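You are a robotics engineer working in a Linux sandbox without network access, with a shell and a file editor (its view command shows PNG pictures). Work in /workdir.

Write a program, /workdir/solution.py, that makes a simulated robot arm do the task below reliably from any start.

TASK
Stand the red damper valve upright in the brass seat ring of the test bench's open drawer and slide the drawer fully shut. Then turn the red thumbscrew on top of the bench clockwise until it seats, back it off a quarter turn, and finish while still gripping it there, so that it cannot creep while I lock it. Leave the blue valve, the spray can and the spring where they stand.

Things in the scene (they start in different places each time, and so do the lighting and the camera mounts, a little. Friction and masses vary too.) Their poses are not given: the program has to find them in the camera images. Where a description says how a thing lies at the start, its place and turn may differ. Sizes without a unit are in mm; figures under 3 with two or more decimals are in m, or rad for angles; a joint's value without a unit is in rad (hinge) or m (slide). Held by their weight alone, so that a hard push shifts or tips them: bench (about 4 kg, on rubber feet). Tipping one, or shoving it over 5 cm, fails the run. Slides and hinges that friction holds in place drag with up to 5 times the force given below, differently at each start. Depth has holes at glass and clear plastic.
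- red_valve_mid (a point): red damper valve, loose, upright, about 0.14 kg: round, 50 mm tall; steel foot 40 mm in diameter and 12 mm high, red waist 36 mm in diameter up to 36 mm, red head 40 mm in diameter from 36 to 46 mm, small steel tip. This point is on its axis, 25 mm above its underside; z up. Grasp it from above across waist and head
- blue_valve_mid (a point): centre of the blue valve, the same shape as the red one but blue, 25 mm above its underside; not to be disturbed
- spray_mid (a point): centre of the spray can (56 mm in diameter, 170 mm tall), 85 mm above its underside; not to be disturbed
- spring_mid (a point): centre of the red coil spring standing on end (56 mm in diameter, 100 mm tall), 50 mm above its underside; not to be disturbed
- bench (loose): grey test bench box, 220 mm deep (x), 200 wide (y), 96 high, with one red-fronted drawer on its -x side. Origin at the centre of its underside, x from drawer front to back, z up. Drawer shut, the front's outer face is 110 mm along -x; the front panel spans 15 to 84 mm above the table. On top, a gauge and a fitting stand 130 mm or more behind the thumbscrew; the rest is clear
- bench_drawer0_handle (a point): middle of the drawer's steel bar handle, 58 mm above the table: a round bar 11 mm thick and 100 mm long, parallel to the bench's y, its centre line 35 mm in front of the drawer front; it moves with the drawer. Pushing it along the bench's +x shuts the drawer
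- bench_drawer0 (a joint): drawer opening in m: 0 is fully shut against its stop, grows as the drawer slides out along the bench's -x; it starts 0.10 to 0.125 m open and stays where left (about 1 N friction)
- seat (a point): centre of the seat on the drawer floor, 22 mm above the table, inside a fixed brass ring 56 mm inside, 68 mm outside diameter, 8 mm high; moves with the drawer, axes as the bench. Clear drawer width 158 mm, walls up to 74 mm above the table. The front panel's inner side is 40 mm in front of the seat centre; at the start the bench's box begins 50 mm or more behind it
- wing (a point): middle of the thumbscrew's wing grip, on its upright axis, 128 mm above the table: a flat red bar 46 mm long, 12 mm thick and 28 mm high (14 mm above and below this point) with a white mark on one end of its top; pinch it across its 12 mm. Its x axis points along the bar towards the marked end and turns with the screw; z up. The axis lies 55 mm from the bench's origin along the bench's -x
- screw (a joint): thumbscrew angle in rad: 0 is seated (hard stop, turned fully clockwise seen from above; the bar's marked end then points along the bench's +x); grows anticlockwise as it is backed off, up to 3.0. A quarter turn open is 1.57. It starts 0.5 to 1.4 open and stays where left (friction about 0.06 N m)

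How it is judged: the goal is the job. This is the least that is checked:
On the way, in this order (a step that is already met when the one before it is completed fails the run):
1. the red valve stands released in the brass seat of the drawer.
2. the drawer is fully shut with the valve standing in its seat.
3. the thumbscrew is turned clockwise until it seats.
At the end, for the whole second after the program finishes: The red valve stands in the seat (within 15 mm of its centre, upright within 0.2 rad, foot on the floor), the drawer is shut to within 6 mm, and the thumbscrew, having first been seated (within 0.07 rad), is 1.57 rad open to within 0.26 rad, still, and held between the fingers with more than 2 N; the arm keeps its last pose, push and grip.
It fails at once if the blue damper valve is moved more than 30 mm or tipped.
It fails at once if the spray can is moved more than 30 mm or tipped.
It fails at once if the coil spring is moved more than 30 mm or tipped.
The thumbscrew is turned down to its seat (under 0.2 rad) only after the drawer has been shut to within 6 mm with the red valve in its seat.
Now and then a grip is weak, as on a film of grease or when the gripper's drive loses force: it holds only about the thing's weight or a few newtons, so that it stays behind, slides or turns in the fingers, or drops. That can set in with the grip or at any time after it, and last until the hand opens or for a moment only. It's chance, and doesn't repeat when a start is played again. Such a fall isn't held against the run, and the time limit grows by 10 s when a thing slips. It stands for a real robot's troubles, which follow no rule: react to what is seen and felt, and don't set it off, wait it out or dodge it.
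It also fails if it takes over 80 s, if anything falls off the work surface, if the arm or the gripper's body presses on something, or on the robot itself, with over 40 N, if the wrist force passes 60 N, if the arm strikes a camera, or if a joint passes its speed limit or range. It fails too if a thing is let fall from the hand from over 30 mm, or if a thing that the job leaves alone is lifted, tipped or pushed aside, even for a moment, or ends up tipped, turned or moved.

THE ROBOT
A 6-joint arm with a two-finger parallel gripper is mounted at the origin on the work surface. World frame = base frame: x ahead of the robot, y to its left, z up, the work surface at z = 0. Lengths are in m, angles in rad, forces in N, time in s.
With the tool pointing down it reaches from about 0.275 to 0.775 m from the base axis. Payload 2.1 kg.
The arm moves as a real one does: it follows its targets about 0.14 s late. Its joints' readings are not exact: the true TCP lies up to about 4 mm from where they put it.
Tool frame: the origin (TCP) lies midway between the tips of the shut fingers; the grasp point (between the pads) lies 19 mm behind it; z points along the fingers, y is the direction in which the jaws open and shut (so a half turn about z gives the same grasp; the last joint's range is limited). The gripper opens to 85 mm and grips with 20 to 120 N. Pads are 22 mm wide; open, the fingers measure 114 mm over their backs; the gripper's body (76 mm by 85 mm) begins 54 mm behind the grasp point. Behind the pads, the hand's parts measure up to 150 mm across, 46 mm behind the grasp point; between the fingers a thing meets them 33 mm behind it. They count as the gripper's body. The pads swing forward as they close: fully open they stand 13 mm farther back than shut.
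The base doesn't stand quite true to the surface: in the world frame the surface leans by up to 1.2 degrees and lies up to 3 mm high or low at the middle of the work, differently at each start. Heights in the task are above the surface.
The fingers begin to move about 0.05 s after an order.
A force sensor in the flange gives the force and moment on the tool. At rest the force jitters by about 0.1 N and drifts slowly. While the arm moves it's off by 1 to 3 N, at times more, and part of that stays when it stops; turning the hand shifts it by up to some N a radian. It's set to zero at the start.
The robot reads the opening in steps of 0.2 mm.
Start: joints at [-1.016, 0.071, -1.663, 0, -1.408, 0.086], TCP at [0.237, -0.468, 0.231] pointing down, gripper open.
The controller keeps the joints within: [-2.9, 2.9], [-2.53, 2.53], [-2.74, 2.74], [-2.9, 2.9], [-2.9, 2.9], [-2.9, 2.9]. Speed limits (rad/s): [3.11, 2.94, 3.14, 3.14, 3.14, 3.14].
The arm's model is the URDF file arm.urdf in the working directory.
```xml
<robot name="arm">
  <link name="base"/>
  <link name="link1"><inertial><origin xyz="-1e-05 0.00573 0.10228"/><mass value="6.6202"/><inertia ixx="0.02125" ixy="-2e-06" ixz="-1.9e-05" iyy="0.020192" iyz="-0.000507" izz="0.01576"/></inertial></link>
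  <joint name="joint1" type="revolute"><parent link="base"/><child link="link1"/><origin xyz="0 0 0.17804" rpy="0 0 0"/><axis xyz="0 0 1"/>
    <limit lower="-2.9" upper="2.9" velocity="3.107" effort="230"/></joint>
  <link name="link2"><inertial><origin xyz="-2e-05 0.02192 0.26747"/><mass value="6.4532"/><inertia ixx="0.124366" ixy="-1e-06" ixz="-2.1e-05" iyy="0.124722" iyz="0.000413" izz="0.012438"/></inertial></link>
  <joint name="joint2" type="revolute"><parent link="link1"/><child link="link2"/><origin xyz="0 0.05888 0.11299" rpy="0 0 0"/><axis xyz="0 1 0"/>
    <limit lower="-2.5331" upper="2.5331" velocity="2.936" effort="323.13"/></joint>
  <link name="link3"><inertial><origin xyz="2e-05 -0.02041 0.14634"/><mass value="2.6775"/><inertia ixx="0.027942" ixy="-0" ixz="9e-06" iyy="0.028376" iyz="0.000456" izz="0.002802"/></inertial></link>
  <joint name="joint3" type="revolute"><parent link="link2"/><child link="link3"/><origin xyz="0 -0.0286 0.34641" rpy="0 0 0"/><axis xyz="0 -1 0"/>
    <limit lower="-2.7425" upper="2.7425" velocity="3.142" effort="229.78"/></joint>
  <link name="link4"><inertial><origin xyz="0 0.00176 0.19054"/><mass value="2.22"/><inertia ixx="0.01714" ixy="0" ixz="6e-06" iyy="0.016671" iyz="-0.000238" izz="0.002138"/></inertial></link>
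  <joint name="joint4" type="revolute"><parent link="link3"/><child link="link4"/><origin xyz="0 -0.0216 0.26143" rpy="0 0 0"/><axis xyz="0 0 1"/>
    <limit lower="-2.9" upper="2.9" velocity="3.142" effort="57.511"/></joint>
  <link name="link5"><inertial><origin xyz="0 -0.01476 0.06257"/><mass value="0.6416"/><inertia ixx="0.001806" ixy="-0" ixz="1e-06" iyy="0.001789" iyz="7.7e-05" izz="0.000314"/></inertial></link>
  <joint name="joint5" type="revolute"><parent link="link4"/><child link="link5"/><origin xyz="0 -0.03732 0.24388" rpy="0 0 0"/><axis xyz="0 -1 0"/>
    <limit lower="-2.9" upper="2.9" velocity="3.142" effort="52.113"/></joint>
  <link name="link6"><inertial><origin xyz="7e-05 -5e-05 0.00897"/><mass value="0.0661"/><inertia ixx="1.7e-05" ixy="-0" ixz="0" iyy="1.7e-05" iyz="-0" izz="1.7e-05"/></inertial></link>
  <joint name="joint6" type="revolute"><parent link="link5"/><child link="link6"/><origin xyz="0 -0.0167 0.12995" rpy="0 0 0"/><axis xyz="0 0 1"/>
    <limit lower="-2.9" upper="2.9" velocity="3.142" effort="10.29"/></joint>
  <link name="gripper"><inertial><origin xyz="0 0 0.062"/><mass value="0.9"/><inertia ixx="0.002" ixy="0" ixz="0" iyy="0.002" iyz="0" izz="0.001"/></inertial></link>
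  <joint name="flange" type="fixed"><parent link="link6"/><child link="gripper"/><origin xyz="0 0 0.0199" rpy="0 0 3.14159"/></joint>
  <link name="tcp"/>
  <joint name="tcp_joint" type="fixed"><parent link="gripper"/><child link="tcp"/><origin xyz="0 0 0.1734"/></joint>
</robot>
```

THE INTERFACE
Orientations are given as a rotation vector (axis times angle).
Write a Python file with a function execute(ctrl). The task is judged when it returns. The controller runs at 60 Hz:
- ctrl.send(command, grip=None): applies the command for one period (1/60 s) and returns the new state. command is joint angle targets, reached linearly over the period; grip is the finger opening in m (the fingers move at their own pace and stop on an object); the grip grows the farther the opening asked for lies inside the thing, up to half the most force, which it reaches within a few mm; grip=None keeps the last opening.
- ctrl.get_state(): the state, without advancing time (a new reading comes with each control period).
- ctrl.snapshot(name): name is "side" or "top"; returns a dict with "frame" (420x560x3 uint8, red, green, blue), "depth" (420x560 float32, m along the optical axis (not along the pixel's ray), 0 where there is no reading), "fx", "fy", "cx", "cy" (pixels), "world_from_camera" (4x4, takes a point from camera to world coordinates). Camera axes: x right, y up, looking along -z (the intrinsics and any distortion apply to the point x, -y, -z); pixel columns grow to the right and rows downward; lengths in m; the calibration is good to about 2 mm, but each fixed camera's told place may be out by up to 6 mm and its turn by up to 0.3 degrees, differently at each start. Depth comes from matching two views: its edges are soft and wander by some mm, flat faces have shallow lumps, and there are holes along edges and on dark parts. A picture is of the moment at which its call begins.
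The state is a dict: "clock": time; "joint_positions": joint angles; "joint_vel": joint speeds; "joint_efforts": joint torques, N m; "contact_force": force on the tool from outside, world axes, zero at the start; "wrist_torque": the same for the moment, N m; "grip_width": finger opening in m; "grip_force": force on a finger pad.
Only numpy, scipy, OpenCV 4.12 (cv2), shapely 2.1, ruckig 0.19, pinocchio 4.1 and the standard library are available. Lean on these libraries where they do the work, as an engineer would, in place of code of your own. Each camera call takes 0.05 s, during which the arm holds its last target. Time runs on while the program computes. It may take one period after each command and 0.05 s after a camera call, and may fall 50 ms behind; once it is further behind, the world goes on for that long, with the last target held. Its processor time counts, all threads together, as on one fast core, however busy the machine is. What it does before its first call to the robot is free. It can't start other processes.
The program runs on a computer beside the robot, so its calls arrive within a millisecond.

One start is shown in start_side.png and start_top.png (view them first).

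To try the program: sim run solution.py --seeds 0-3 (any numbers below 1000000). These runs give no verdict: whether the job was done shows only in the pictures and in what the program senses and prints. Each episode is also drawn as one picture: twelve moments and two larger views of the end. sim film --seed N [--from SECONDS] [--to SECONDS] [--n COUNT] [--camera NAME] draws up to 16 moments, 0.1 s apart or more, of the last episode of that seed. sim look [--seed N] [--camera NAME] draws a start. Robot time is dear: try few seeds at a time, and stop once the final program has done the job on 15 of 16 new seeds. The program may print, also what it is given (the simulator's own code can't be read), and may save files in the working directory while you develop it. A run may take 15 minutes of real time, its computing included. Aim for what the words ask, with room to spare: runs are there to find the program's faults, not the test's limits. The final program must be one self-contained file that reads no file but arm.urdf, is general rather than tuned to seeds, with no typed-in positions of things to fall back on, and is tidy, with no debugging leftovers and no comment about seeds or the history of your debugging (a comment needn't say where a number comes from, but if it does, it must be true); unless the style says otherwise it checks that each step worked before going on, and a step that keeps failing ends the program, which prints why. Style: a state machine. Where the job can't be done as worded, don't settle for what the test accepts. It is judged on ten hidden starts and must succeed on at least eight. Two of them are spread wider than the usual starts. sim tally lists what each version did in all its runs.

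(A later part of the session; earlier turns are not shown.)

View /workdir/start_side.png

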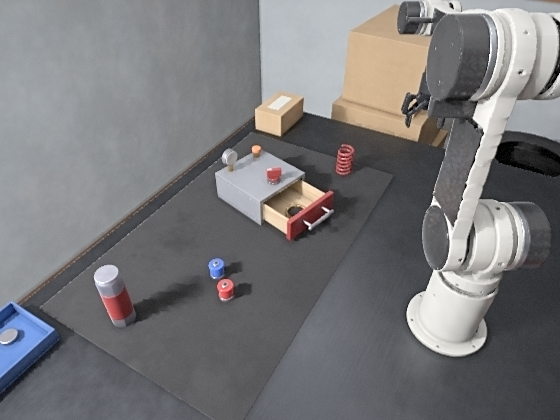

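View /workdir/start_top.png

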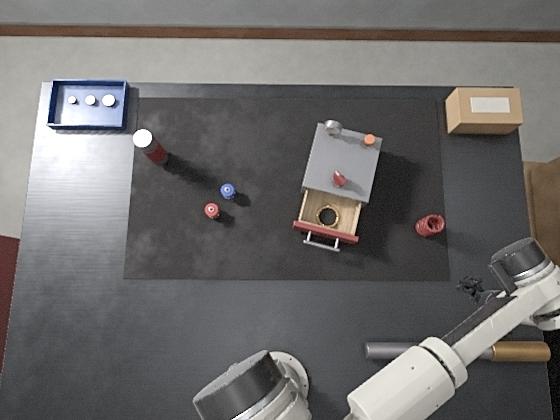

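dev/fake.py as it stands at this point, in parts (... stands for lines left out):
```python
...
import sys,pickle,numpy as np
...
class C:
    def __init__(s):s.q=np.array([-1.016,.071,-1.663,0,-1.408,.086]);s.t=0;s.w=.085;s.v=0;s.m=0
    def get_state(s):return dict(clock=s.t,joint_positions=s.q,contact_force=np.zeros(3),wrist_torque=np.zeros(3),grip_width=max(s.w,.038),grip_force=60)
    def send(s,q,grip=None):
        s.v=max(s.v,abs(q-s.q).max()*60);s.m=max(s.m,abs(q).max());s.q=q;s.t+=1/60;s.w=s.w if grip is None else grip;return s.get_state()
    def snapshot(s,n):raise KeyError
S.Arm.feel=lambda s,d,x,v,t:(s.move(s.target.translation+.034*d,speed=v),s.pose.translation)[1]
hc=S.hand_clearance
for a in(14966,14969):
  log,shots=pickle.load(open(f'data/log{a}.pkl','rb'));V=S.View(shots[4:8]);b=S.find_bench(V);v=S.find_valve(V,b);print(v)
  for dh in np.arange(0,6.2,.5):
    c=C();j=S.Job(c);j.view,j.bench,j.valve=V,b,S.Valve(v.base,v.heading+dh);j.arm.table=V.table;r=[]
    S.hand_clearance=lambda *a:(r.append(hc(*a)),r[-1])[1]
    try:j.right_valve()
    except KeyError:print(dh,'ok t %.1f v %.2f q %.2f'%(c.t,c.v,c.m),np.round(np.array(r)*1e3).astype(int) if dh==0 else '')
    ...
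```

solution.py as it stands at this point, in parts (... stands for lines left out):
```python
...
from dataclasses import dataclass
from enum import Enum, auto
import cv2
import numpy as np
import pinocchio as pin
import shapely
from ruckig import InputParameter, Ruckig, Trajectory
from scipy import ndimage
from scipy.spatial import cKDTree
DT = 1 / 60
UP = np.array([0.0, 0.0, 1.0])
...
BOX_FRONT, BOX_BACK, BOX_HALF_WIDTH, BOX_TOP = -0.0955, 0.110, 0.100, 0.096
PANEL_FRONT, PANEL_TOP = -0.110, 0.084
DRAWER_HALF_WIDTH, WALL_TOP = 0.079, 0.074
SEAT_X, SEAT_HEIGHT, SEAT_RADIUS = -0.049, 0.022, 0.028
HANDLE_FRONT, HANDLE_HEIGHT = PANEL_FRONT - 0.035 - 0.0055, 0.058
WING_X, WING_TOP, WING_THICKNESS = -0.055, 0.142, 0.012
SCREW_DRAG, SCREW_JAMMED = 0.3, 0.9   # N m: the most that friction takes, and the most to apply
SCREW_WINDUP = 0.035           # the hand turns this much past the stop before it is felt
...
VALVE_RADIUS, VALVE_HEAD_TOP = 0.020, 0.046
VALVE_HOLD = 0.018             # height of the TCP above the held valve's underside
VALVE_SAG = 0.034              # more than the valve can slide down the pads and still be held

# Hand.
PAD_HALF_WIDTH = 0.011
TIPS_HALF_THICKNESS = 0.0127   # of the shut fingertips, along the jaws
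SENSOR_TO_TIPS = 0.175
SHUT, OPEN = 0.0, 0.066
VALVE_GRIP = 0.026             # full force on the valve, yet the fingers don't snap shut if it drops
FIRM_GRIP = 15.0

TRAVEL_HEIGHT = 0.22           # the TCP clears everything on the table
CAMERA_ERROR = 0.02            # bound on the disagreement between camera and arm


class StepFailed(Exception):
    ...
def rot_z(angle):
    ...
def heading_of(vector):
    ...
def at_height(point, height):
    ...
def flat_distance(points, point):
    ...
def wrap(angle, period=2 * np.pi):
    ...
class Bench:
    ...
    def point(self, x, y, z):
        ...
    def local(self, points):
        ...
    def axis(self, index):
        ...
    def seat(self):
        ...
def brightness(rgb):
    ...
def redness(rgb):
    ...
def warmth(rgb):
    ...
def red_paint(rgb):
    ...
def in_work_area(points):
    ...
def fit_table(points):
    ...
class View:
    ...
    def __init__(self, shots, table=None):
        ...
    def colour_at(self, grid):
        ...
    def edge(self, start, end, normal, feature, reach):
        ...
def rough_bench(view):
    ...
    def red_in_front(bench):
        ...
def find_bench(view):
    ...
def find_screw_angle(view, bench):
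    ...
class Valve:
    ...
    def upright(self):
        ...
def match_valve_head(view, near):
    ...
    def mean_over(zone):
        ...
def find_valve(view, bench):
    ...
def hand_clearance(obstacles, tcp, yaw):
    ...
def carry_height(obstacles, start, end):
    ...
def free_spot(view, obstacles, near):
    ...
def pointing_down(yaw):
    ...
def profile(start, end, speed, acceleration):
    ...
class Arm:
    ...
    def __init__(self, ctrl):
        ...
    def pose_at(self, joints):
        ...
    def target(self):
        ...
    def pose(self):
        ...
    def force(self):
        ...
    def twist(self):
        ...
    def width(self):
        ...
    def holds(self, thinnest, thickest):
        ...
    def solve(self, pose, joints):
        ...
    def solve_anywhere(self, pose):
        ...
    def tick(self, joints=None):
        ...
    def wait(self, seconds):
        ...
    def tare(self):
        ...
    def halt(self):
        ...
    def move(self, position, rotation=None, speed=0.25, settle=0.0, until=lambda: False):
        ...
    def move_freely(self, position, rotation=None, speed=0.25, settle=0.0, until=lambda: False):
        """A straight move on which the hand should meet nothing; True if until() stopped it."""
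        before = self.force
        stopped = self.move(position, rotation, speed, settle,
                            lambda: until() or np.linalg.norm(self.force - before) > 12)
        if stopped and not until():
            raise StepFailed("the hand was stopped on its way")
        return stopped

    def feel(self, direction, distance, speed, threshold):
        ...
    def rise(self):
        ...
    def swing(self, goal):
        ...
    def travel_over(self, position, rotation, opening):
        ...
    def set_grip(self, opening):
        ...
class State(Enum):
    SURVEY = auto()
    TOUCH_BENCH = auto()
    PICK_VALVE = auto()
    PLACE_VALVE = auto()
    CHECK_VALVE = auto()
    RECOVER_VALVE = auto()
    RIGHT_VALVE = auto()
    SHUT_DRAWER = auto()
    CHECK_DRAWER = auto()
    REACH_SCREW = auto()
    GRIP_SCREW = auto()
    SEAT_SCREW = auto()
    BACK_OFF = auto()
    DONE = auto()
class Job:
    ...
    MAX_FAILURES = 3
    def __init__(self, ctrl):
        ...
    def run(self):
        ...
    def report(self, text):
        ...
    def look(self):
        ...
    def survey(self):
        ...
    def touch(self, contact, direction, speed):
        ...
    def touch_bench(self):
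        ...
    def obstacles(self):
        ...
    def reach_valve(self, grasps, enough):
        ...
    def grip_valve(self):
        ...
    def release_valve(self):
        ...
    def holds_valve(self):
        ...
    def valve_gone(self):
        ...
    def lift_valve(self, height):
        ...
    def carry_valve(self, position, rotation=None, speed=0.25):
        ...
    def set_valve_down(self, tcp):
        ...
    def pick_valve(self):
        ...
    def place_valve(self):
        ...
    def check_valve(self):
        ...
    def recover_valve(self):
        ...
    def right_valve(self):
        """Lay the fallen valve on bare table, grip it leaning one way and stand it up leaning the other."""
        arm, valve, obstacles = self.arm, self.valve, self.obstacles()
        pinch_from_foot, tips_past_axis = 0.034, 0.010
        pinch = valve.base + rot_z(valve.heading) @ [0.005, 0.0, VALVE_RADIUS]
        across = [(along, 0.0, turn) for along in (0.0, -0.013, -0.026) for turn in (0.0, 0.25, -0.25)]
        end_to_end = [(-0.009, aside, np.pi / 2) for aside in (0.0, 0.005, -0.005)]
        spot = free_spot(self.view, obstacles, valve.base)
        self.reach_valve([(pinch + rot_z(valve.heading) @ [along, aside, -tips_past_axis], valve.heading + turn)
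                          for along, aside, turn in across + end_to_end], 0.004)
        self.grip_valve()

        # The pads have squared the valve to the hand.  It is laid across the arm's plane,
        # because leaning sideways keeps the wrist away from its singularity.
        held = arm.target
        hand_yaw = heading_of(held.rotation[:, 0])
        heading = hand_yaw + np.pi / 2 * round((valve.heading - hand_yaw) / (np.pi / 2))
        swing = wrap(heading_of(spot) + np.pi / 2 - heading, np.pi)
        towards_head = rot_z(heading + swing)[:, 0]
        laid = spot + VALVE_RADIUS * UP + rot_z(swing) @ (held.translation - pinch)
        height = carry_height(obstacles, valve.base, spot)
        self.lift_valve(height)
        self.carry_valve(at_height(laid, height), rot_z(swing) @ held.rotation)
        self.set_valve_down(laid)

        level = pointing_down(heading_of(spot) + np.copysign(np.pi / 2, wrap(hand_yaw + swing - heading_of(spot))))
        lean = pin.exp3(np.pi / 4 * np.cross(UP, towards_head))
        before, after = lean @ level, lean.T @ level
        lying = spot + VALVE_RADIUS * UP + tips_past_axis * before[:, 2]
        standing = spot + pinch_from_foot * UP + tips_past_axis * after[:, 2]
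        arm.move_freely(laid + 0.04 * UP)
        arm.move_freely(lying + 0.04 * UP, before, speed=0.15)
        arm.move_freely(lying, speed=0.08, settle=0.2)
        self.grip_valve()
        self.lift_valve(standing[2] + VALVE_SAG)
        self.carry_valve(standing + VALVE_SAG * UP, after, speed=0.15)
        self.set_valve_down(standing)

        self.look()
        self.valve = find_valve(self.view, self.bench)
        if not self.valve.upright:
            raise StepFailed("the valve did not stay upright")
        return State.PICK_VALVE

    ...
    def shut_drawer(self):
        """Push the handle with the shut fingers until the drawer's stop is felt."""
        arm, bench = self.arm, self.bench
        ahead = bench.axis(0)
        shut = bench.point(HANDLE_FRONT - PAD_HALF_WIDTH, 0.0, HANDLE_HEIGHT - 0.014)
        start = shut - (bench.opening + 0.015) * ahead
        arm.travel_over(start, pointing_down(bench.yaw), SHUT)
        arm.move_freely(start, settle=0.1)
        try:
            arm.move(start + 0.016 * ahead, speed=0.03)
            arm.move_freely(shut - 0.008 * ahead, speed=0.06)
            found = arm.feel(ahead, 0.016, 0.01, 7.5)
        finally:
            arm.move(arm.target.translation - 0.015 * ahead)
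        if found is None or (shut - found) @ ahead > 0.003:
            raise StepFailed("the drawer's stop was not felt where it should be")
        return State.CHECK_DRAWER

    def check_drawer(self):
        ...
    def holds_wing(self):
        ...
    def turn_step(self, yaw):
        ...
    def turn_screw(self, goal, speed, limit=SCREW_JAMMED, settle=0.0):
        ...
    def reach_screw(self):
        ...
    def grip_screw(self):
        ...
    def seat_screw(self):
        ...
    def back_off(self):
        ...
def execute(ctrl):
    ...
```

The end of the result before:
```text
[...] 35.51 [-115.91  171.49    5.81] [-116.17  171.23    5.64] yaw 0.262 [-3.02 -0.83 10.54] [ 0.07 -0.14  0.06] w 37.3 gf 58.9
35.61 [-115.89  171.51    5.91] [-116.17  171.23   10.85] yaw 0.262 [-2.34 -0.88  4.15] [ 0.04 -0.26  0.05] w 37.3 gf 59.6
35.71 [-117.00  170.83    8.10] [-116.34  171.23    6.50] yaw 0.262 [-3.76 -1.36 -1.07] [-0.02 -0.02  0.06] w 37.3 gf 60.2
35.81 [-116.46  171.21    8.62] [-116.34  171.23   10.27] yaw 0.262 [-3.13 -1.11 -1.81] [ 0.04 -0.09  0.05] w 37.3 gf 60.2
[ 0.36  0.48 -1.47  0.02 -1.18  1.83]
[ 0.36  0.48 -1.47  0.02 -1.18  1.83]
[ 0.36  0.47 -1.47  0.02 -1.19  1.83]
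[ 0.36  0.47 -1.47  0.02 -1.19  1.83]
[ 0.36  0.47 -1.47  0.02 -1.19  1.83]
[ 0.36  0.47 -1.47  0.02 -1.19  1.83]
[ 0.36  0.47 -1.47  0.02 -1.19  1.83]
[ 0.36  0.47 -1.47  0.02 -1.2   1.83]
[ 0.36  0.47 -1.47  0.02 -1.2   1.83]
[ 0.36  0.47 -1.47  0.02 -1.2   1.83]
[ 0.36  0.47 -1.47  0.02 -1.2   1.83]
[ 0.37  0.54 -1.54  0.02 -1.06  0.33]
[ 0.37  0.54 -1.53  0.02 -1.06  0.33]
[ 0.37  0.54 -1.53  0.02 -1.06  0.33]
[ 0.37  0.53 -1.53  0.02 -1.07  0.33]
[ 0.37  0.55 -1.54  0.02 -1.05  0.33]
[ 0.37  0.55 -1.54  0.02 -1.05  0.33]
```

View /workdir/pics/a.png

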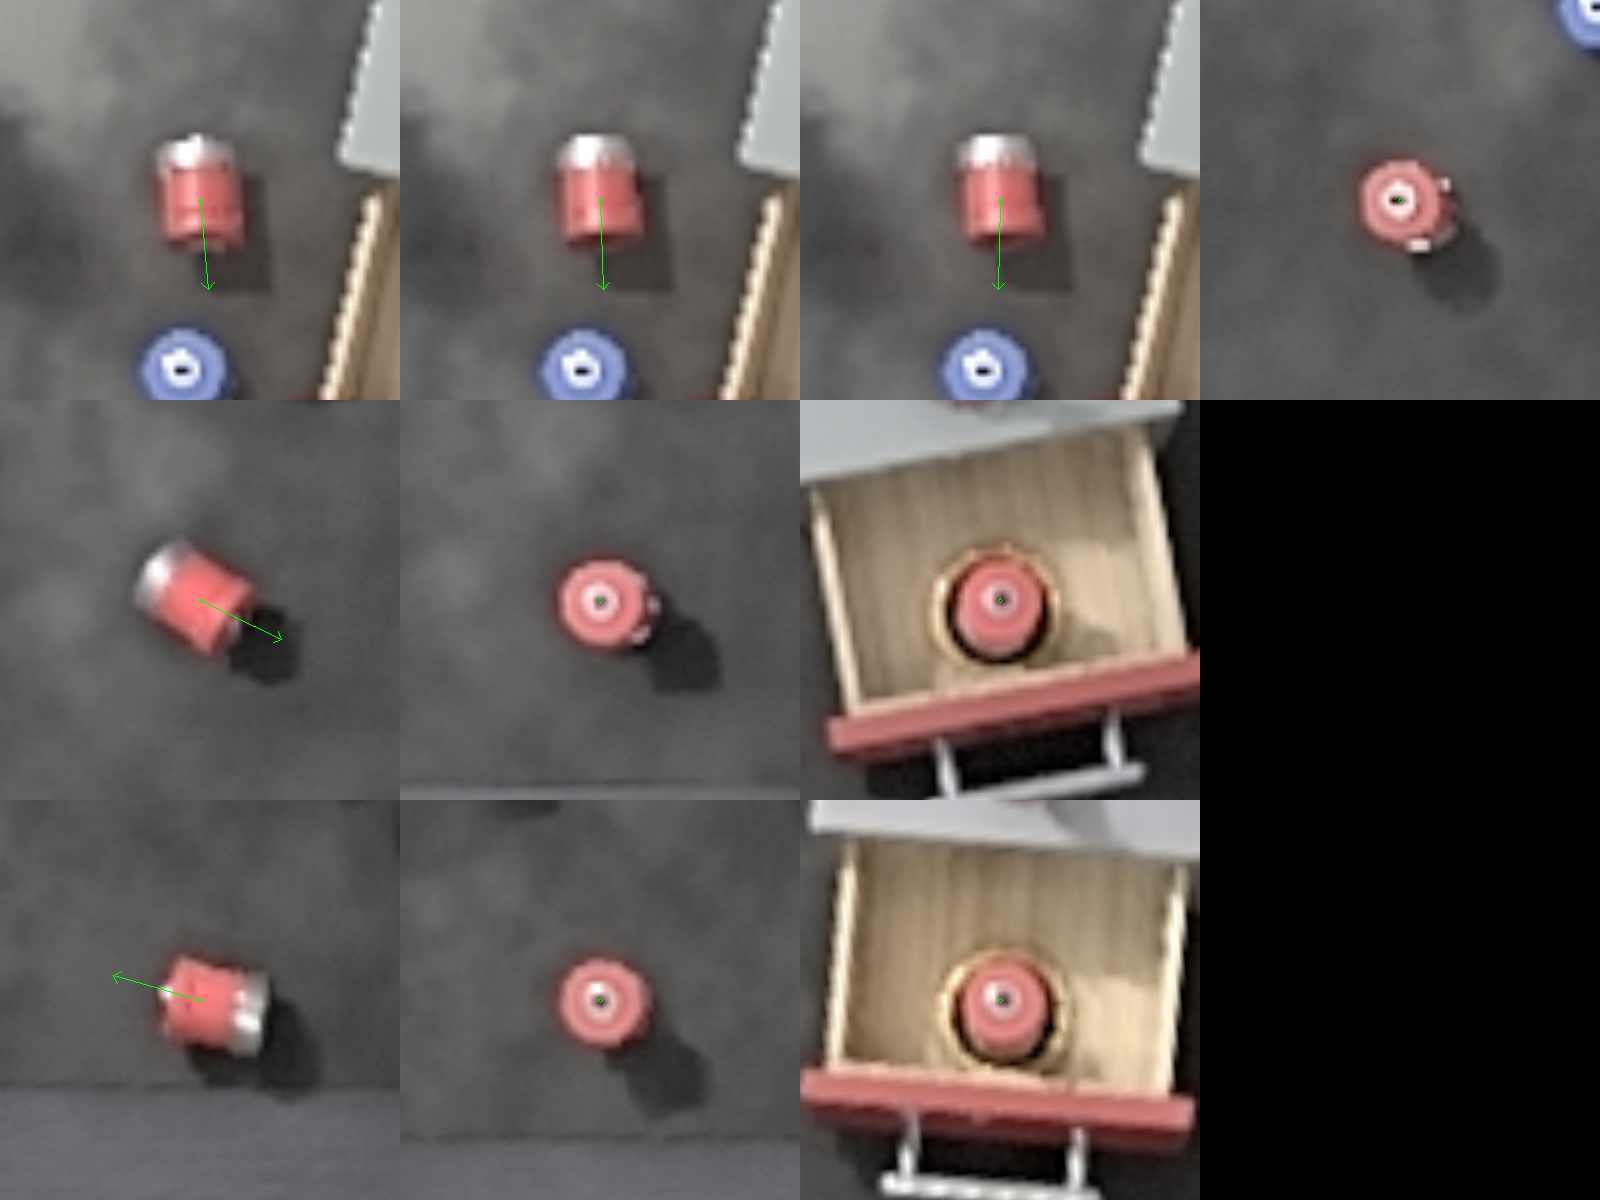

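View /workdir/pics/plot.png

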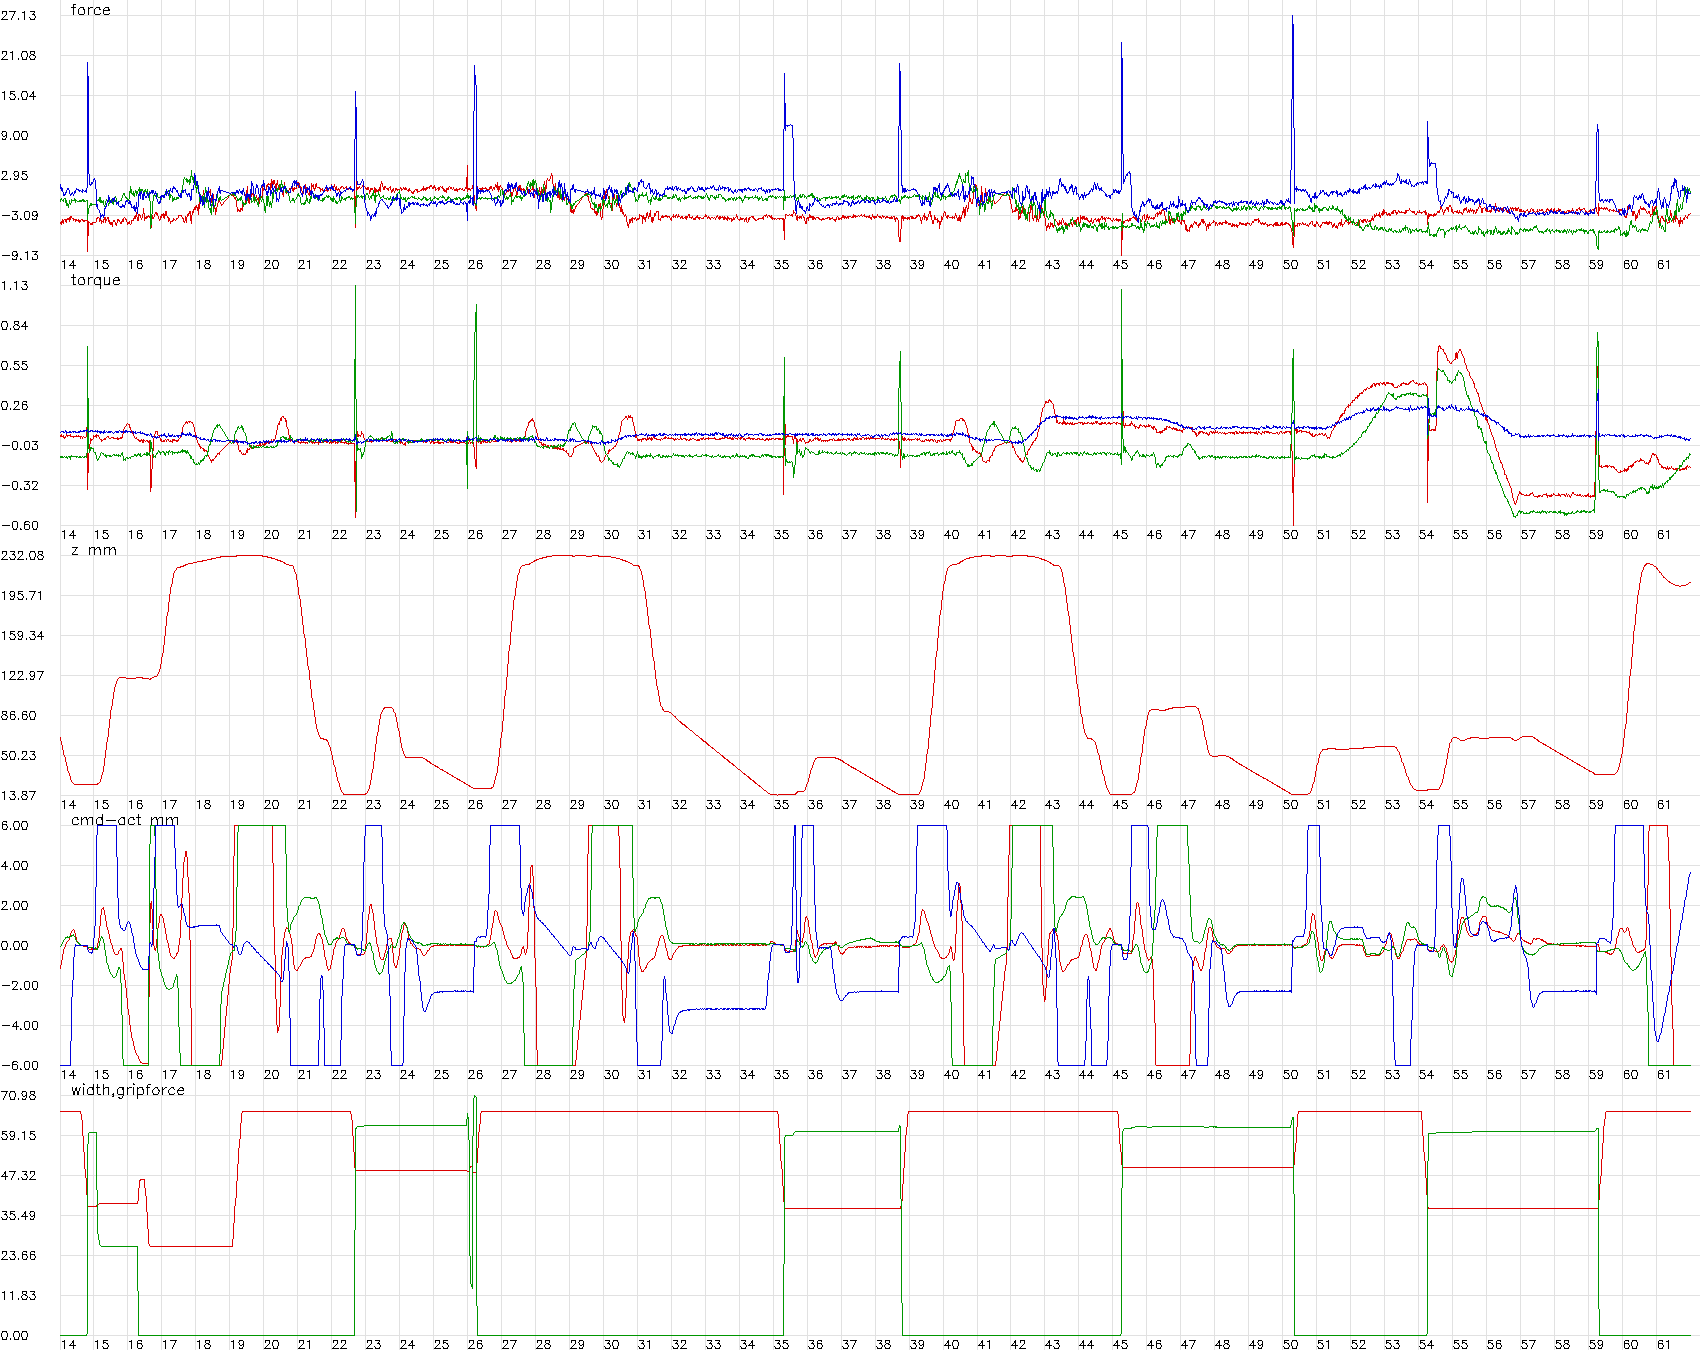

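```bash
cd /workdir; python3 - <<'E'
s=open('solution.py').read()
def R(a,b):
    global s
    assert s.count(a)==1,a
    s=s.replace(a,b)
R("FIRM_GRIP = 15.0","FIRM_GRIP = 40.0               # a sound grip presses with about 60 N")
R("""        stopped = self.move(position, rotation, speed, settle,
                            lambda: until() or np.linalg.norm(self.force - before) > 12)
""","""
        def blocked():   # neither a shifted zero nor the easing of a load counts
            force = self.force
            return min(np.linalg.norm(force), np.linalg.norm(force - before)) > 12

        stopped = self.move(position, rotation, speed, settle, lambda: until() or blocked())
""")
R("""        swing = wrap(heading_of(spot) + np.pi / 2 - heading, np.pi)
""","""        bearing = heading_of(spot)
        swing = wrap(bearing + np.pi / 2 - heading, np.pi)
        wrist = wrap(hand_yaw - bearing) + swing
        if abs(wrist) > 2.0:   # the other way round keeps the last joint inside its range
            swing -= np.copysign(np.pi, wrist)
""")
R("level = pointing_down(heading_of(spot) + np.copysign(np.pi / 2, wrap(hand_yaw + swing - heading_of(spot))))","level = pointing_down(bearing + np.copysign(np.pi / 2, wrist))")
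R("            arm.move(start + 0.016 * ahead, speed=0.03)\n","            arm.move_freely(shut - max(bench.opening - 0.002, 0.008) * ahead, speed=0.03)\n")
open('solution.py','w').write(s)
E
sed -i 's/for a in(14966,14969)/for a in(14966,14969,21781)/' dev/fake.py; python3 dev/fake.py | tail -14; cat solution.py; awk 'length>120' solution.py
```

```text
Valve(base=array([0.59833062, 0.19016758, 0.        ]), heading=np.float64(-3.043619970266613))
0.0 ok t 20.2 v 1.60 q 2.43 [ 2  1  2  2  1  0  2 -1  2 12 12 12]
0.5 ok t 21.1 v 1.60 q 2.30 
1.0 ok t 21.0 v 1.60 q 2.30 
1.5 ok t 18.7 v 1.60 q 2.30 
2.0 ok t 18.7 v 1.60 q 2.43 
2.5 ok t 18.7 v 1.60 q 2.43 
3.0 ok t 21.0 v 1.60 q 2.43 
3.5 ok t 19.2 v 1.64 q 2.45 
4.0 ok t 18.6 v 1.60 q 2.28 
4.5 ok t 18.7 v 1.60 q 2.28 
5.0 ok t 18.1 v 1.60 q 2.45 
5.5 ok t 18.1 v 1.60 q 2.45 
6.0 ok t 19.6 v 1.60 q 2.28 
"""Seat the red valve in the bench's drawer, shut the drawer and set the thumbscrew.

The top camera measures the scene in a frame that lies on the table.  Three
light touches on the bench tie that frame to the arm.  A state machine (Job)
then does the work and checks each step by feel or by sight.
Lengths are in m, angles in rad, forces in N.
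"""
from dataclasses import dataclass
from enum import Enum, auto

import cv2
import numpy as np
import pinocchio as pin
import shapely
from ruckig import InputParameter, Ruckig, Trajectory
from scipy import ndimage
from scipy.spatial import cKDTree

DT = 1 / 60
UP = np.array([0.0, 0.0, 1.0])

# Bench, in its own frame with the drawer shut.
BOX_FRONT, BOX_BACK, BOX_HALF_WIDTH, BOX_TOP = -0.0955, 0.110, 0.100, 0.096
PANEL_FRONT, PANEL_TOP = -0.110, 0.084
DRAWER_HALF_WIDTH, WALL_TOP = 0.079, 0.074
SEAT_X, SEAT_HEIGHT, SEAT_RADIUS = -0.049, 0.022, 0.028
HANDLE_FRONT, HANDLE_HEIGHT = PANEL_FRONT - 0.035 - 0.0055, 0.058
WING_X, WING_TOP, WING_THICKNESS = -0.055, 0.142, 0.012
SCREW_DRAG, SCREW_JAMMED = 0.3, 0.9   # N m: the most that friction takes, and the most to apply
SCREW_WINDUP = 0.035           # the hand turns this much past the stop before it is felt

# Valve.
VALVE_RADIUS, VALVE_HEAD_TOP = 0.020, 0.046
VALVE_HOLD = 0.018             # height of the TCP above the held valve's underside
VALVE_SAG = 0.034              # more than the valve can slide down the pads and still be held

# Hand.
PAD_HALF_WIDTH = 0.011
TIPS_HALF_THICKNESS = 0.0127   # of the shut fingertips, along the jaws
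SENSOR_TO_TIPS = 0.175
SHUT, OPEN = 0.0, 0.066
VALVE_GRIP = 0.026             # full force on the valve, yet the fingers don't snap shut if it drops
FIRM_GRIP = 40.0               # a sound grip presses with about 60 N

TRAVEL_HEIGHT = 0.22           # the TCP clears everything on the table
CAMERA_ERROR = 0.02            # bound on the disagreement between camera and arm


class StepFailed(Exception):
    """A step did not have its intended result."""


def rot_z(angle):
    return pin.rpy.rpyToMatrix(0.0, 0.0, float(angle))


def heading_of(vector):
    return np.arctan2(vector[1], vector[0])


def at_height(point, height):
    return np.append(point[:2], height)


def flat_distance(points, point):
    return np.linalg.norm((points - point)[..., :2], axis=-1)


def wrap(angle, period=2 * np.pi):
    """The equivalent of angle that is nearest to zero."""
    return (angle + period / 2) % period - period / 2


# --------------------------------------------------------------------- vision

@dataclass
class Bench:
    """Pose of the bench in the table frame, and its drawer's opening."""
    origin: np.ndarray
    yaw: float
    opening: float = 0.0

    def point(self, x, y, z):
        return self.origin + np.stack(np.broadcast_arrays(x, y, z), -1) @ rot_z(self.yaw).T

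    def local(self, points):
        return (points - self.origin) @ rot_z(self.yaw)

    def axis(self, index):
        return rot_z(self.yaw)[:, index]

    @property
    def seat(self):
        return self.point(SEAT_X - self.opening, 0.0, SEAT_HEIGHT)


def brightness(rgb):
    return rgb.mean(-1)


def redness(rgb):
    return (rgb[..., 0] - rgb[..., 1]) / (rgb[..., 0] + rgb[..., 1] + 20)


def warmth(rgb):
    """High on wood and on red paint, zero on grey."""
    return rgb[..., 0] - rgb[..., 2]


def red_paint(rgb):
    """High on red paint, near zero on wood and on grey."""
    return rgb[..., 0] - 2 * rgb[..., 1] + rgb[..., 2]


def in_work_area(points):
    reach = np.hypot(points[..., 0], points[..., 1])
    return (points[..., 0] > 0.15) & (reach > 0.22) & (reach < 0.98)


def fit_table(points):
    """World pose of the table frame: z is the height above the surface."""
    points = points[in_work_area(points) & (np.abs(points[:, 2]) < 0.03)][::3]
    if len(points) < 1000:
        raise StepFailed("the table is not in view")
    terms = np.c_[points[:, :2], np.ones(len(points))]
    inliers = np.ones(len(points), bool)
    for tolerance in (0.012, 0.008, 0.005, 0.005):
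        plane = np.linalg.lstsq(terms[inliers], points[inliers, 2], rcond=None)[0]
        inliers = np.abs(terms @ plane - points[:, 2]) < tolerance
    lean = pin.Quaternion.FromTwoVectors(UP, np.array([-plane[0], -plane[1], 1.0]))
    return pin.SE3(lean.matrix(), plane[2] * UP)


class View:
    """Averaged pictures of one camera, with a table-frame point for each pixel."""

    def __init__(self, shots, table=None):
        shot = shots[0]
        self.lens = fx, fy, cx, cy = [shot[key] for key in ("fx", "fy", "cx", "cy")]
        self.rgb = np.mean([s["frame"] for s in shots], axis=0, dtype=np.float32)
        depths = np.array([s["depth"] for s in shots])
        readings = (depths > 0).sum(0)
        depth = depths.sum(0) / np.maximum(readings, 1)
        rows, cols = np.indices(depth.shape)
        local = np.stack([(cols - cx) / fx * depth, (cy - rows) / fy * depth, -depth], -1)
        mount = np.asarray(shot["world_from_camera"])
        world = local @ mount[:3, :3].T + mount[:3, 3]
        self.table = fit_table(world[readings > 0]) if table is None else table
        self.camera = self.table.inverse() * pin.SE3(mount)
        self.points = (world - self.table.translation) @ self.table.rotation
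        self.valid = (readings > 0) & in_work_area(self.points)
        self.height = self.points[..., 2]

    def colour_at(self, grid):
        """The colours seen towards a 2-D grid of table-frame points."""
        fx, fy, cx, cy = self.lens
        x, y, z = np.moveaxis((grid - self.camera.translation) @ self.camera.rotation, -1, 0)
        cols, rows = np.float32(cx - fx * x / z), np.float32(cy + fy * y / z)
        return cv2.remap(self.rgb, cols, rows, cv2.INTER_LINEAR)

    def edge(self, start, end, normal, feature, reach):
        """How far along normal from the line start-end the feature rises fastest."""
        offsets = np.arange(-reach, reach, 0.00025)
        grid = np.linspace(start, end, 40)[:, None] + offsets[:, None] * normal
        profile = feature(self.colour_at(grid)).mean(0)
        return offsets[np.argmax(ndimage.gaussian_filter1d(profile, 6, order=1))]


def rough_bench(view):
    """The bench from depth: the largest flat patch at the height of its top."""
    top = ndimage.binary_opening(view.valid & (np.abs(view.height - BOX_TOP) < 0.007), np.ones((5, 5)))
    labels, count = ndimage.label(top)
    if not count:
        raise StepFailed("the bench is not in view")
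    patch = view.points[labels == 1 + np.argmax(np.bincount(labels[top])[1:])]
    centre, size, degrees = cv2.minAreaRect(np.float32(patch[:, :2]))
    if min(size) < 0.17 or max(size) > 0.24:
        raise StepFailed("nothing in view has the size of the bench")
    red = view.points[view.valid & (redness(view.rgb) > 0.15) & (np.abs(view.height - PANEL_TOP) < 0.012)]

    def red_in_front(bench):
        x, y, _ = bench.local(red).T
        return np.sum((x < BOX_FRONT + 0.01) & (x > -0.26) & (np.abs(y) < BOX_HALF_WIDTH))

    middle = np.array([(BOX_FRONT + BOX_BACK) / 2, 0.0, 0.0])
    yaws = wrap(np.radians(degrees) + np.arange(4) * np.pi / 2)
    return max((Bench(np.append(centre, 0.0) - rot_z(yaw) @ middle, yaw) for yaw in yaws), key=red_in_front)


def find_bench(view):
    """The bench's pose and opening, refined on colour edges of known height."""
    bench = rough_bench(view)
    side = -np.sign(bench.local(view.camera.translation)[1])   # this edge of the top is a silhouette
    for reach in (0.016, 0.008, 0.006):
        ahead, inward = bench.axis(0), -side * bench.axis(1)
        front_half, back_half = (
            -side * view.edge(bench.point(x, side * BOX_HALF_WIDTH, BOX_TOP),
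                              bench.point(x + 0.07, side * BOX_HALF_WIDTH, BOX_TOP), inward, brightness, reach)
            for x in (-0.085, 0.015))
        dx = -view.edge(bench.point(BOX_FRONT, -0.065, PANEL_TOP), bench.point(BOX_FRONT, 0.065, PANEL_TOP),
                        -ahead, warmth, reach)
        bench = Bench(bench.point(dx, (front_half + back_half) / 2, 0.0), bench.yaw + (back_half - front_half) / 0.1)
    halfway = 0.065
    bench.opening = halfway + view.edge(bench.point(BOX_FRONT - halfway, -0.07, PANEL_TOP),
                                        bench.point(BOX_FRONT - halfway, 0.07, PANEL_TOP),
                                        -bench.axis(0), red_paint, halfway + 0.015)
    return bench


def find_screw_angle(view, bench):
    """How far the thumbscrew is open, from the long axis of the wing's top."""
    local = bench.local(view.points[view.valid]) - [WING_X, 0.0, 0.0]
    wing = local[(np.hypot(local[:, 0], local[:, 1]) < 0.035) & (local[:, 2] > WING_TOP - 0.018)]
    if len(wing) < 15:
        raise StepFailed("the thumbscrew is not in view")
    spread = np.cov(wing[:, :2].T, aweights=wing[:, 2] - (WING_TOP - 0.018))
    along = np.linalg.eigh(spread)[1][:, 1]
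    return 1.2 + wrap(heading_of(along) - 1.2, np.pi)


@dataclass
class Valve:
    """The red valve: the floor point under its red part and, if it lies, the heading from foot to head."""
    base: np.ndarray
    heading: float | None = None

    @property
    def upright(self):
        return self.heading is None


def match_valve_head(view, near):
    """Centre of a red ring round a steel tip close to a point, or None if there is none."""
    steps = np.arange(-42, 43) * 0.001
    x, y = np.meshgrid(steps, steps, indexing="ij")
    grid = near + np.stack([x, y, np.zeros_like(x)], -1)
    image = red_paint(view.colour_at(grid))
    radius, angle = np.hypot(x, y)[17:-17, 17:-17], np.arctan2(y, x)[17:-17, 17:-17]

    def mean_over(zone):
        return cv2.matchTemplate(image, np.float32(zone / zone.sum()), cv2.TM_CCORR)

    ring = (radius > 0.011) & (radius < 0.018)
    sectors = np.array([mean_over(ring & (np.abs(wrap(angle - k * np.pi / 3)) <= np.pi / 6)) for k in range(6)])
    tip, outside = mean_over(radius < 0.007), mean_over((radius > 0.022) & (radius < 0.025))
    best = np.unravel_index(np.argmax(sectors.mean(0) - 0.7 * tip - 0.3 * outside), tip.shape)
    if sectors.min(0)[best] - tip[best] < 0.1 * sectors.mean(0)[best]:
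        return None
    return grid[best[0] + 25, best[1] + 25]


def find_valve(view, bench):
    """The red valve: a small, low, red blob on the table or in the drawer."""
    x, y, _ = np.moveaxis(bench.local(view.points), -1, 0)
    panel = BOX_FRONT - bench.opening
    on_bench = (x > panel - 0.022) & (x < BOX_BACK) & (np.abs(y) < BOX_HALF_WIDTH + 0.004)
    in_drawer = (x > panel + 0.005) & (x < BOX_FRONT) & (np.abs(y) < DRAWER_HALF_WIDTH)
    floor = np.where(in_drawer, SEAT_HEIGHT, 0.0)
    rise = view.height - floor
    tall = cKDTree(view.points[view.valid & ~on_bench & (rise > 0.07)][:, :2])
    labels, count = ndimage.label(view.valid & (in_drawer | ~on_bench) & (rise > 0.015) & (redness(view.rgb) > 0.16),
                                  np.ones((3, 3)))
    candidates = []
    for label in np.flatnonzero(np.bincount(labels.ravel())[1:] >= 30) + 1:
        blob = labels == label
        middle = view.points[blob].mean(0)
        length = max(cv2.minAreaRect(np.float32(view.points[blob][:, :2]))[1])
        if 0.03 < np.percentile(rise[blob], 90) < 0.062 and length < 0.065 and tall.query(middle[:2])[0] > 0.03:
            candidates.append((blob.sum(), np.append(middle[:2], np.median(floor[blob]))))
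    if not candidates:
        raise StepFailed("the red valve is not in view")
    base = max(candidates, key=lambda candidate: candidate[0])[1]
    head = match_valve_head(view, base + VALVE_HEAD_TOP * UP)
    if head is not None:
        return Valve(head - VALVE_HEAD_TOP * UP)
    rise = view.height - base[2]
    foot = (view.valid & (flat_distance(view.points, base) < 0.034) & (rise > 0.022) & (rise < 0.048)
            & (redness(view.rgb) < 0.1))
    if not foot.any():
        raise StepFailed("cannot tell how the red valve lies")
    ray = base - view.camera.translation   # the side that is seen is nearer the camera than the axis
    return Valve(base + at_height(0.016 * ray / np.linalg.norm(ray), 0.0), heading_of(base - view.points[foot].mean(0)))


# ------------------------------------------------------------------ clearance

def hand_clearance(obstacles, tcp, yaw):
    """Least sideways gap between obstacle points and the open hand as it comes down to tcp."""
    x, y, z = ((obstacles - tcp) @ rot_z(yaw)).T
    sections = ((0.0, 0.012, OPEN / 2 + 0.015), (0.030, 0.020, OPEN / 2 + 0.030),
                (0.050, 0.020, 0.075), (0.073, 0.043, 0.075))   # level, half width, half span
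    return min(np.maximum(np.abs(x) - half_width, np.abs(y) - half_span)[z > level - 0.004].min(initial=1.0)
               for level, half_width, half_span in sections)


def carry_height(obstacles, start, end):
    """Height of the TCP that lets the hand and the held valve pass from start to end."""
    gap = shapely.distance(shapely.LineString([start[:2], end[:2]]), shapely.points(obstacles[:, :2]))
    under_valve = obstacles[gap < 0.038, 2].max(initial=SEAT_HEIGHT)
    under_hand = obstacles[gap < 0.095, 2].max(initial=SEAT_HEIGHT)
    return max(under_valve + VALVE_HOLD + 0.022, under_hand - 0.02)


def free_spot(view, obstacles, near):
    """A point of bare table, near if possible, with room for the hand to lean 45 degrees."""
    spots = view.points[view.valid & (np.abs(view.height) < 0.006)][::40]
    reach = flat_distance(spots, 0.0)
    spots = spots[(reach > 0.38) & (reach < 0.60) & (np.abs(heading_of(spots.T)) < 0.9)]
    room = np.array([np.min(flat_distance(obstacles[::3], spot) - obstacles[::3, 2]) for spot in spots])
    if not np.any(room > 0.05):
        raise StepFailed("no room on the table to right the valve")
    return at_height(spots[np.argmax(np.minimum(room, 0.08) - 0.03 * flat_distance(spots, near))], 0.0)


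# ------------------------------------------------------------------------ arm

def pointing_down(yaw):
    """Hand rotation with the fingers down and the jaws opening across the direction yaw."""
    return rot_z(yaw) @ np.diag([1.0, -1.0, -1.0])


def profile(start, end, speed, acceleration):
    """Jerk-limited set-points from start to end, one for each control period."""
    task = InputParameter(len(start))
    task.current_position, task.target_position = list(start), list(end)
    task.max_velocity = [speed] * len(start)
    task.max_acceleration = [acceleration] * len(start)
    task.max_jerk = [10 * acceleration] * len(start)
< truncated lines 343-538 >
            State.SHUT_DRAWER: (self.shut_drawer, State.CHECK_DRAWER),
            State.CHECK_DRAWER: (self.check_drawer, State.SHUT_DRAWER),
            State.REACH_SCREW: (self.reach_screw, State.CHECK_DRAWER),
            State.GRIP_SCREW: (self.grip_screw, State.CHECK_DRAWER),
            State.SEAT_SCREW: (self.seat_screw, State.GRIP_SCREW),
            State.BACK_OFF: (self.back_off, State.GRIP_SCREW),
        }

    def run(self):
        state = State.SURVEY
        failures = dict.fromkeys(State, 0)
        while state is not State.DONE:
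            step, fallback = self.steps[state]
            self.report(state.name)
            try:
                state = step()
            except StepFailed as reason:
                self.report(f"{state.name} failed: {reason}")
                failures[state] += 1
                if failures[state] >= self.MAX_FAILURES:
                    self.report(f"Giving up: {state.name} keeps failing ({reason})")
                    return
                state = fallback
        self.report("Done: valve seated, drawer shut, thumbscrew held a quarter turn open")

    def report(self, text):
        print(f"{self.ctrl.get_state()['clock']:5.1f} s  {text}")

    def look(self):
        """Take the arm out of the top camera's way and measure the bench."""
        self.arm.swing(self.arm.home)
        self.view = View([self.ctrl.snapshot("top") for _ in range(4)], self.view and self.view.table)
        self.bench = find_bench(self.view)

    # Finding things

    def survey(self):
        self.look()
        self.arm.table = self.view.table
        self.valve = find_valve(self.view, self.bench)
        return State.TOUCH_BENCH

    def touch(self, contact, direction, speed):
        """Feel for a face that the camera puts at the TCP position contact, and correct the arm's frame."""
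        arm = self.arm
        arm.move_freely(contact - CAMERA_ERROR * direction)
        found = arm.feel(direction, 2 * CAMERA_ERROR, speed, 4.0)
        if found is None:
            raise StepFailed("the bench is not where the camera puts it")
        arm.table = arm.table * pin.SE3(np.eye(3), (found - contact) @ direction * direction)
        arm.move(contact - 0.008 * direction, settle=0.1)

    def touch_bench(self):
        """Touch the box's front edge, its top and a drawer wall."""
        arm, bench = self.arm, self.bench
        front = bench.point(BOX_FRONT - PAD_HALF_WIDTH, 0.03, BOX_TOP - 0.018)
        arm.travel_over(front - CAMERA_ERROR * bench.axis(0), pointing_down(bench.yaw), SHUT)
        self.touch(front, bench.axis(0), 0.02)
        arm.move_freely(at_height(arm.target.translation, BOX_TOP + CAMERA_ERROR))
        self.touch(bench.point(BOX_FRONT + 0.004, 0.07, BOX_TOP), -UP, 0.014)
        wall = bench.point(BOX_FRONT - 0.04, DRAWER_HALF_WIDTH - TIPS_HALF_THICKNESS, WALL_TOP - 0.01)
        arm.move_freely(wall - CAMERA_ERROR * bench.axis(1) + 0.04 * UP)
        self.touch(wall, bench.axis(1), 0.02)
        return State.PICK_VALVE if self.valve.upright else State.RIGHT_VALVE

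    # The valve

    def obstacles(self):
        """What stands above the valve's floor, other than the valve."""
        points = self.view.points[self.view.valid & (self.view.height < 0.19)]
        rise = points[:, 2] - self.valve.base[2]
        own = (flat_distance(points, self.valve.base) < (0.034 if self.valve.upright else 0.042)) & (rise < 0.056)
        return points[(rise > 0.015) & ~own]

    def reach_valve(self, grasps, enough):
        """Bring the open hand down to the first (tcp, yaw) with enough room, else to the roomiest."""
        arm, obstacles = self.arm, self.obstacles()
        nearby = obstacles[flat_distance(obstacles, self.valve.base) < 0.14]
        room = [hand_clearance(nearby, tcp, yaw) for tcp, yaw in grasps]
        best = np.argmax(np.minimum(room, enough))
        if room[best] < -0.008:
            raise StepFailed("no room for the hand beside the valve")
        tcp, yaw = grasps[best]
        middle = (heading_of(tcp) + self.bench.yaw) / 2   # keeps the last joint inside its range
        arm.travel_over(tcp, pointing_down(middle + wrap(yaw - middle, np.pi)), OPEN)
        arm.move_freely(tcp + (0.05 if room[best] > 0.008 else 0.075) * UP)
        arm.move_freely(tcp, speed=0.12 if room[best] > 0.008 else 0.025, settle=0.2)

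    def grip_valve(self):
        self.grasp = self.arm.target
        self.arm.set_grip(VALVE_GRIP)
        if not self.holds_valve():
            self.release_valve()
            raise StepFailed("no firm grip on the valve")

    def release_valve(self):
        self.arm.set_grip(OPEN)
        self.grasp = None

    def holds_valve(self):
        return self.arm.holds(VALVE_GRIP + 0.004, 0.052)

    def valve_gone(self):
        return self.arm.width < VALVE_GRIP + 0.004

    def lift_valve(self, height):
        if self.arm.move_freely(at_height(self.arm.target.translation, height),
                                until=lambda: not self.holds_valve()):
            raise StepFailed("the grip on the valve gave way")

    def carry_valve(self, position, rotation=None, speed=0.25):
        if self.arm.move_freely(position, rotation, speed, until=self.valve_gone):
            raise StepFailed("the valve slipped out of the fingers")

    def set_valve_down(self, tcp):
        """Lower the valve by feel and let go; how far above tcp the hand was when the valve landed."""
        self.carry_valve(tcp + VALVE_SAG * UP)
        found = self.arm.feel(-UP, VALVE_SAG + 0.012, 0.018, 3.0)
        gone = self.valve_gone()
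        self.release_valve()
        if gone or found is None:
            raise StepFailed("the valve slipped out of the fingers" if gone else "the valve was not felt to land")
        return found[2] - tcp[2]

    def pick_valve(self):
        turns = sorted(np.radians(np.arange(-90, 90, 5)), key=abs)
        self.reach_valve([(self.valve.base + VALVE_HOLD * UP, self.bench.yaw + turn) for turn in turns], 0.022)
        self.grip_valve()
        return State.PLACE_VALVE

    def place_valve(self):
        seat = self.bench.seat
        height = carry_height(self.obstacles(), self.valve.base, seat)
        if flat_distance(self.valve.base, seat) < VALVE_RADIUS:
            height = SEAT_HEIGHT + VALVE_HOLD + VALVE_SAG
        self.lift_valve(height)
        self.carry_valve(at_height(seat, height), pointing_down(self.bench.yaw))
        early = self.set_valve_down(seat + VALVE_HOLD * UP)
        if early > 0.005:
            raise StepFailed(f"the valve landed {early * 1000:.0f} mm early: on the ring, or it slid in the fingers")
        return State.CHECK_VALVE

    def check_valve(self):
        self.look()
        self.valve = find_valve(self.view, self.bench)
        miss = flat_distance(self.valve.base, self.bench.seat)
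        if not self.valve.upright or miss > SEAT_RADIUS - VALVE_RADIUS + 0.001:
            raise StepFailed("the valve does not stand in the seat")
        self.report(f"the valve stands {miss * 1000:.1f} mm from the seat's centre")
        return State.SHUT_DRAWER

    def recover_valve(self):
        """Put the valve back where it was gripped if it is still in the hand, then find it again."""
        if self.grasp is not None and not self.valve_gone():
            here, back = self.arm.target.translation, self.grasp.translation
            height = max(here[2], back[2] + VALVE_SAG)
            if flat_distance(here, back) > VALVE_RADIUS:
                height = carry_height(self.obstacles(), here, back) + VALVE_SAG
            self.arm.move(at_height(here, height), speed=0.1)
            self.carry_valve(at_height(back, height), self.grasp.rotation, speed=0.15)
            self.set_valve_down(back)
        self.grasp = None
        self.look()
        self.valve = find_valve(self.view, self.bench)
        return State.PICK_VALVE if self.valve.upright else State.RIGHT_VALVE

    def right_valve(self):
        """Lay the fallen valve on bare table, grip it leaning one way and stand it up leaning the other."""
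        arm, valve, obstacles = self.arm, self.valve, self.obstacles()
        pinch_from_foot, tips_past_axis = 0.034, 0.010
        pinch = valve.base + rot_z(valve.heading) @ [0.005, 0.0, VALVE_RADIUS]
        across = [(along, 0.0, turn) for along in (0.0, -0.013, -0.026) for turn in (0.0, 0.25, -0.25)]
        end_to_end = [(-0.009, aside, np.pi / 2) for aside in (0.0, 0.005, -0.005)]
        spot = free_spot(self.view, obstacles, valve.base)
        self.reach_valve([(pinch + rot_z(valve.heading) @ [along, aside, -tips_past_axis], valve.heading + turn)
                          for along, aside, turn in across + end_to_end], 0.004)
        self.grip_valve()

        # The pads have squared the valve to the hand.  It is laid across the arm's plane,
        # because leaning sideways keeps the wrist away from its singularity.
        held = arm.target
        hand_yaw = heading_of(held.rotation[:, 0])
        heading = hand_yaw + np.pi / 2 * round((valve.heading - hand_yaw) / (np.pi / 2))
        bearing = heading_of(spot)
        swing = wrap(bearing + np.pi / 2 - heading, np.pi)
        wrist = wrap(hand_yaw - bearing) + swing
        if abs(wrist) > 2.0:   # the other way round keeps the last joint inside its range
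            swing -= np.copysign(np.pi, wrist)
        towards_head = rot_z(heading + swing)[:, 0]
        laid = spot + VALVE_RADIUS * UP + rot_z(swing) @ (held.translation - pinch)
        height = carry_height(obstacles, valve.base, spot)
        self.lift_valve(height)
        self.carry_valve(at_height(laid, height), rot_z(swing) @ held.rotation)
        self.set_valve_down(laid)

        level = pointing_down(bearing + np.copysign(np.pi / 2, wrist))
        lean = pin.exp3(np.pi / 4 * np.cross(UP, towards_head))
        before, after = lean @ level, lean.T @ level
        lying = spot + VALVE_RADIUS * UP + tips_past_axis * before[:, 2]
        standing = spot + pinch_from_foot * UP + tips_past_axis * after[:, 2]
        arm.move_freely(laid + 0.04 * UP)
        arm.move_freely(lying + 0.04 * UP, before, speed=0.15)
        arm.move_freely(lying, speed=0.08, settle=0.2)
        self.grip_valve()
        self.lift_valve(standing[2] + VALVE_SAG)
        self.carry_valve(standing + VALVE_SAG * UP, after, speed=0.15)
        self.set_valve_down(standing)

        self.look()
        self.valve = find_valve(self.view, self.bench)
        if not self.valve.upright:
            raise StepFailed("the valve did not stay upright")
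        return State.PICK_VALVE

    # The drawer

    def shut_drawer(self):
        """Push the handle with the shut fingers until the drawer's stop is felt."""
        arm, bench = self.arm, self.bench
        ahead = bench.axis(0)
        shut = bench.point(HANDLE_FRONT - PAD_HALF_WIDTH, 0.0, HANDLE_HEIGHT - 0.014)
        start = shut - (bench.opening + 0.015) * ahead
        arm.travel_over(start, pointing_down(bench.yaw), SHUT)
        arm.move_freely(start, settle=0.1)
        try:
            arm.move_freely(shut - max(bench.opening - 0.002, 0.008) * ahead, speed=0.03)
            arm.move_freely(shut - 0.008 * ahead, speed=0.06)
            found = arm.feel(ahead, 0.016, 0.01, 7.5)
        finally:
            arm.move(arm.target.translation - 0.015 * ahead)
        if found is None or (shut - found) @ ahead > 0.003:
            raise StepFailed("the drawer's stop was not felt where it should be")
        return State.CHECK_DRAWER

    def check_drawer(self):
        self.look()
        if self.bench.opening > 0.003:
            raise StepFailed(f"the drawer is {self.bench.opening * 1000:.0f} mm open")
        return State.REACH_SCREW

    # The thumbscrew

    def holds_wing(self):
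        return self.arm.holds(WING_THICKNESS - 0.004, WING_THICKNESS + 0.001)

    def turn_step(self, yaw):
        """One period at the given yaw, giving way sideways so as not to load the bench."""
        force = self.arm.force * [1.0, 1.0, 0.0]
        size = np.linalg.norm(force)
        if size > 2.0:
            self.screw_axis = self.screw_axis + force / size * min(0.0006 * (size - 2.0), 0.01) * DT
        self.screw_yaw = yaw
        self.arm.tick(self.arm.solve(pin.SE3(pointing_down(yaw), self.screw_axis), self.arm.joints))

    def turn_screw(self, goal, speed, limit=SCREW_JAMMED, settle=0.0):
        """Turn the gripped wing to the yaw goal; True if a moment over limit stopped it first."""
        for (yaw,) in profile([self.screw_yaw], [goal], speed, 3.0) + [[goal]] * round(settle / DT):
            self.turn_step(yaw)
            slipped = not self.holds_wing()
            if slipped or abs(self.arm.twist) > limit:
                self.screw_yaw += wrap(heading_of(self.arm.pose.rotation[:, 0]) - self.screw_yaw)
                self.arm.halt()
                if slipped:
                    raise StepFailed("the grip on the wing gave way")
                return True
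        return False

    def reach_screw(self):
        self.screw_axis = self.bench.point(WING_X, 0.0, WING_TOP - 0.023)
        self.screw_yaw = self.bench.yaw + find_screw_angle(self.view, self.bench)
        self.arm.travel_over(self.screw_axis, pointing_down(self.screw_yaw), OPEN)
        self.arm.move_freely(self.screw_axis, speed=0.12)
        return State.GRIP_SCREW

    def grip_screw(self):
        """Take a fresh grip; the closing pads line the wing up with the hand, clear of the stop."""
        arm = self.arm
        arm.set_grip(0.035)
        self.screw_yaw = max(self.screw_yaw, self.bench.yaw + 0.2)
        arm.move(self.screw_axis, pointing_down(self.screw_yaw))
        arm.tare()
        arm.grip = SHUT
        for _ in range(round(0.8 / DT)):
            self.turn_step(self.screw_yaw)
        if not self.holds_wing():
            arm.set_grip(OPEN)
            raise StepFailed("no firm grip on the wing")
        return State.SEAT_SCREW if self.seated_yaw is None else State.BACK_OFF

    def seat_screw(self):
        """Turn clockwise, slowly for the last part, until the moment rises clear of the running friction."""
        stopped = (self.turn_screw(self.bench.yaw + 0.12, 0.8)
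                   or self.turn_screw(self.bench.yaw - 0.15, 0.15, max(self.arm.twist, 0.2) + SCREW_DRAG))
        angle = self.screw_yaw - self.bench.yaw
        if not stopped or angle > 0.08:
            raise StepFailed("the thumbscrew's stop was not felt where it should be")
        self.seated_yaw = self.screw_yaw + SCREW_WINDUP
        self.report(f"the thumbscrew seats with the hand at {angle:+.3f} rad to the bench")
        return State.BACK_OFF

    def back_off(self):
        for _ in range(round(0.3 / DT)):   # unload the stop
            self.turn_step(max(self.screw_yaw, self.seated_yaw))
        if self.turn_screw(self.seated_yaw + np.pi / 2, 0.8, settle=0.7):
            raise StepFailed("the thumbscrew jams")
        return State.DONE


def execute(ctrl):
    Job(ctrl).run()
```

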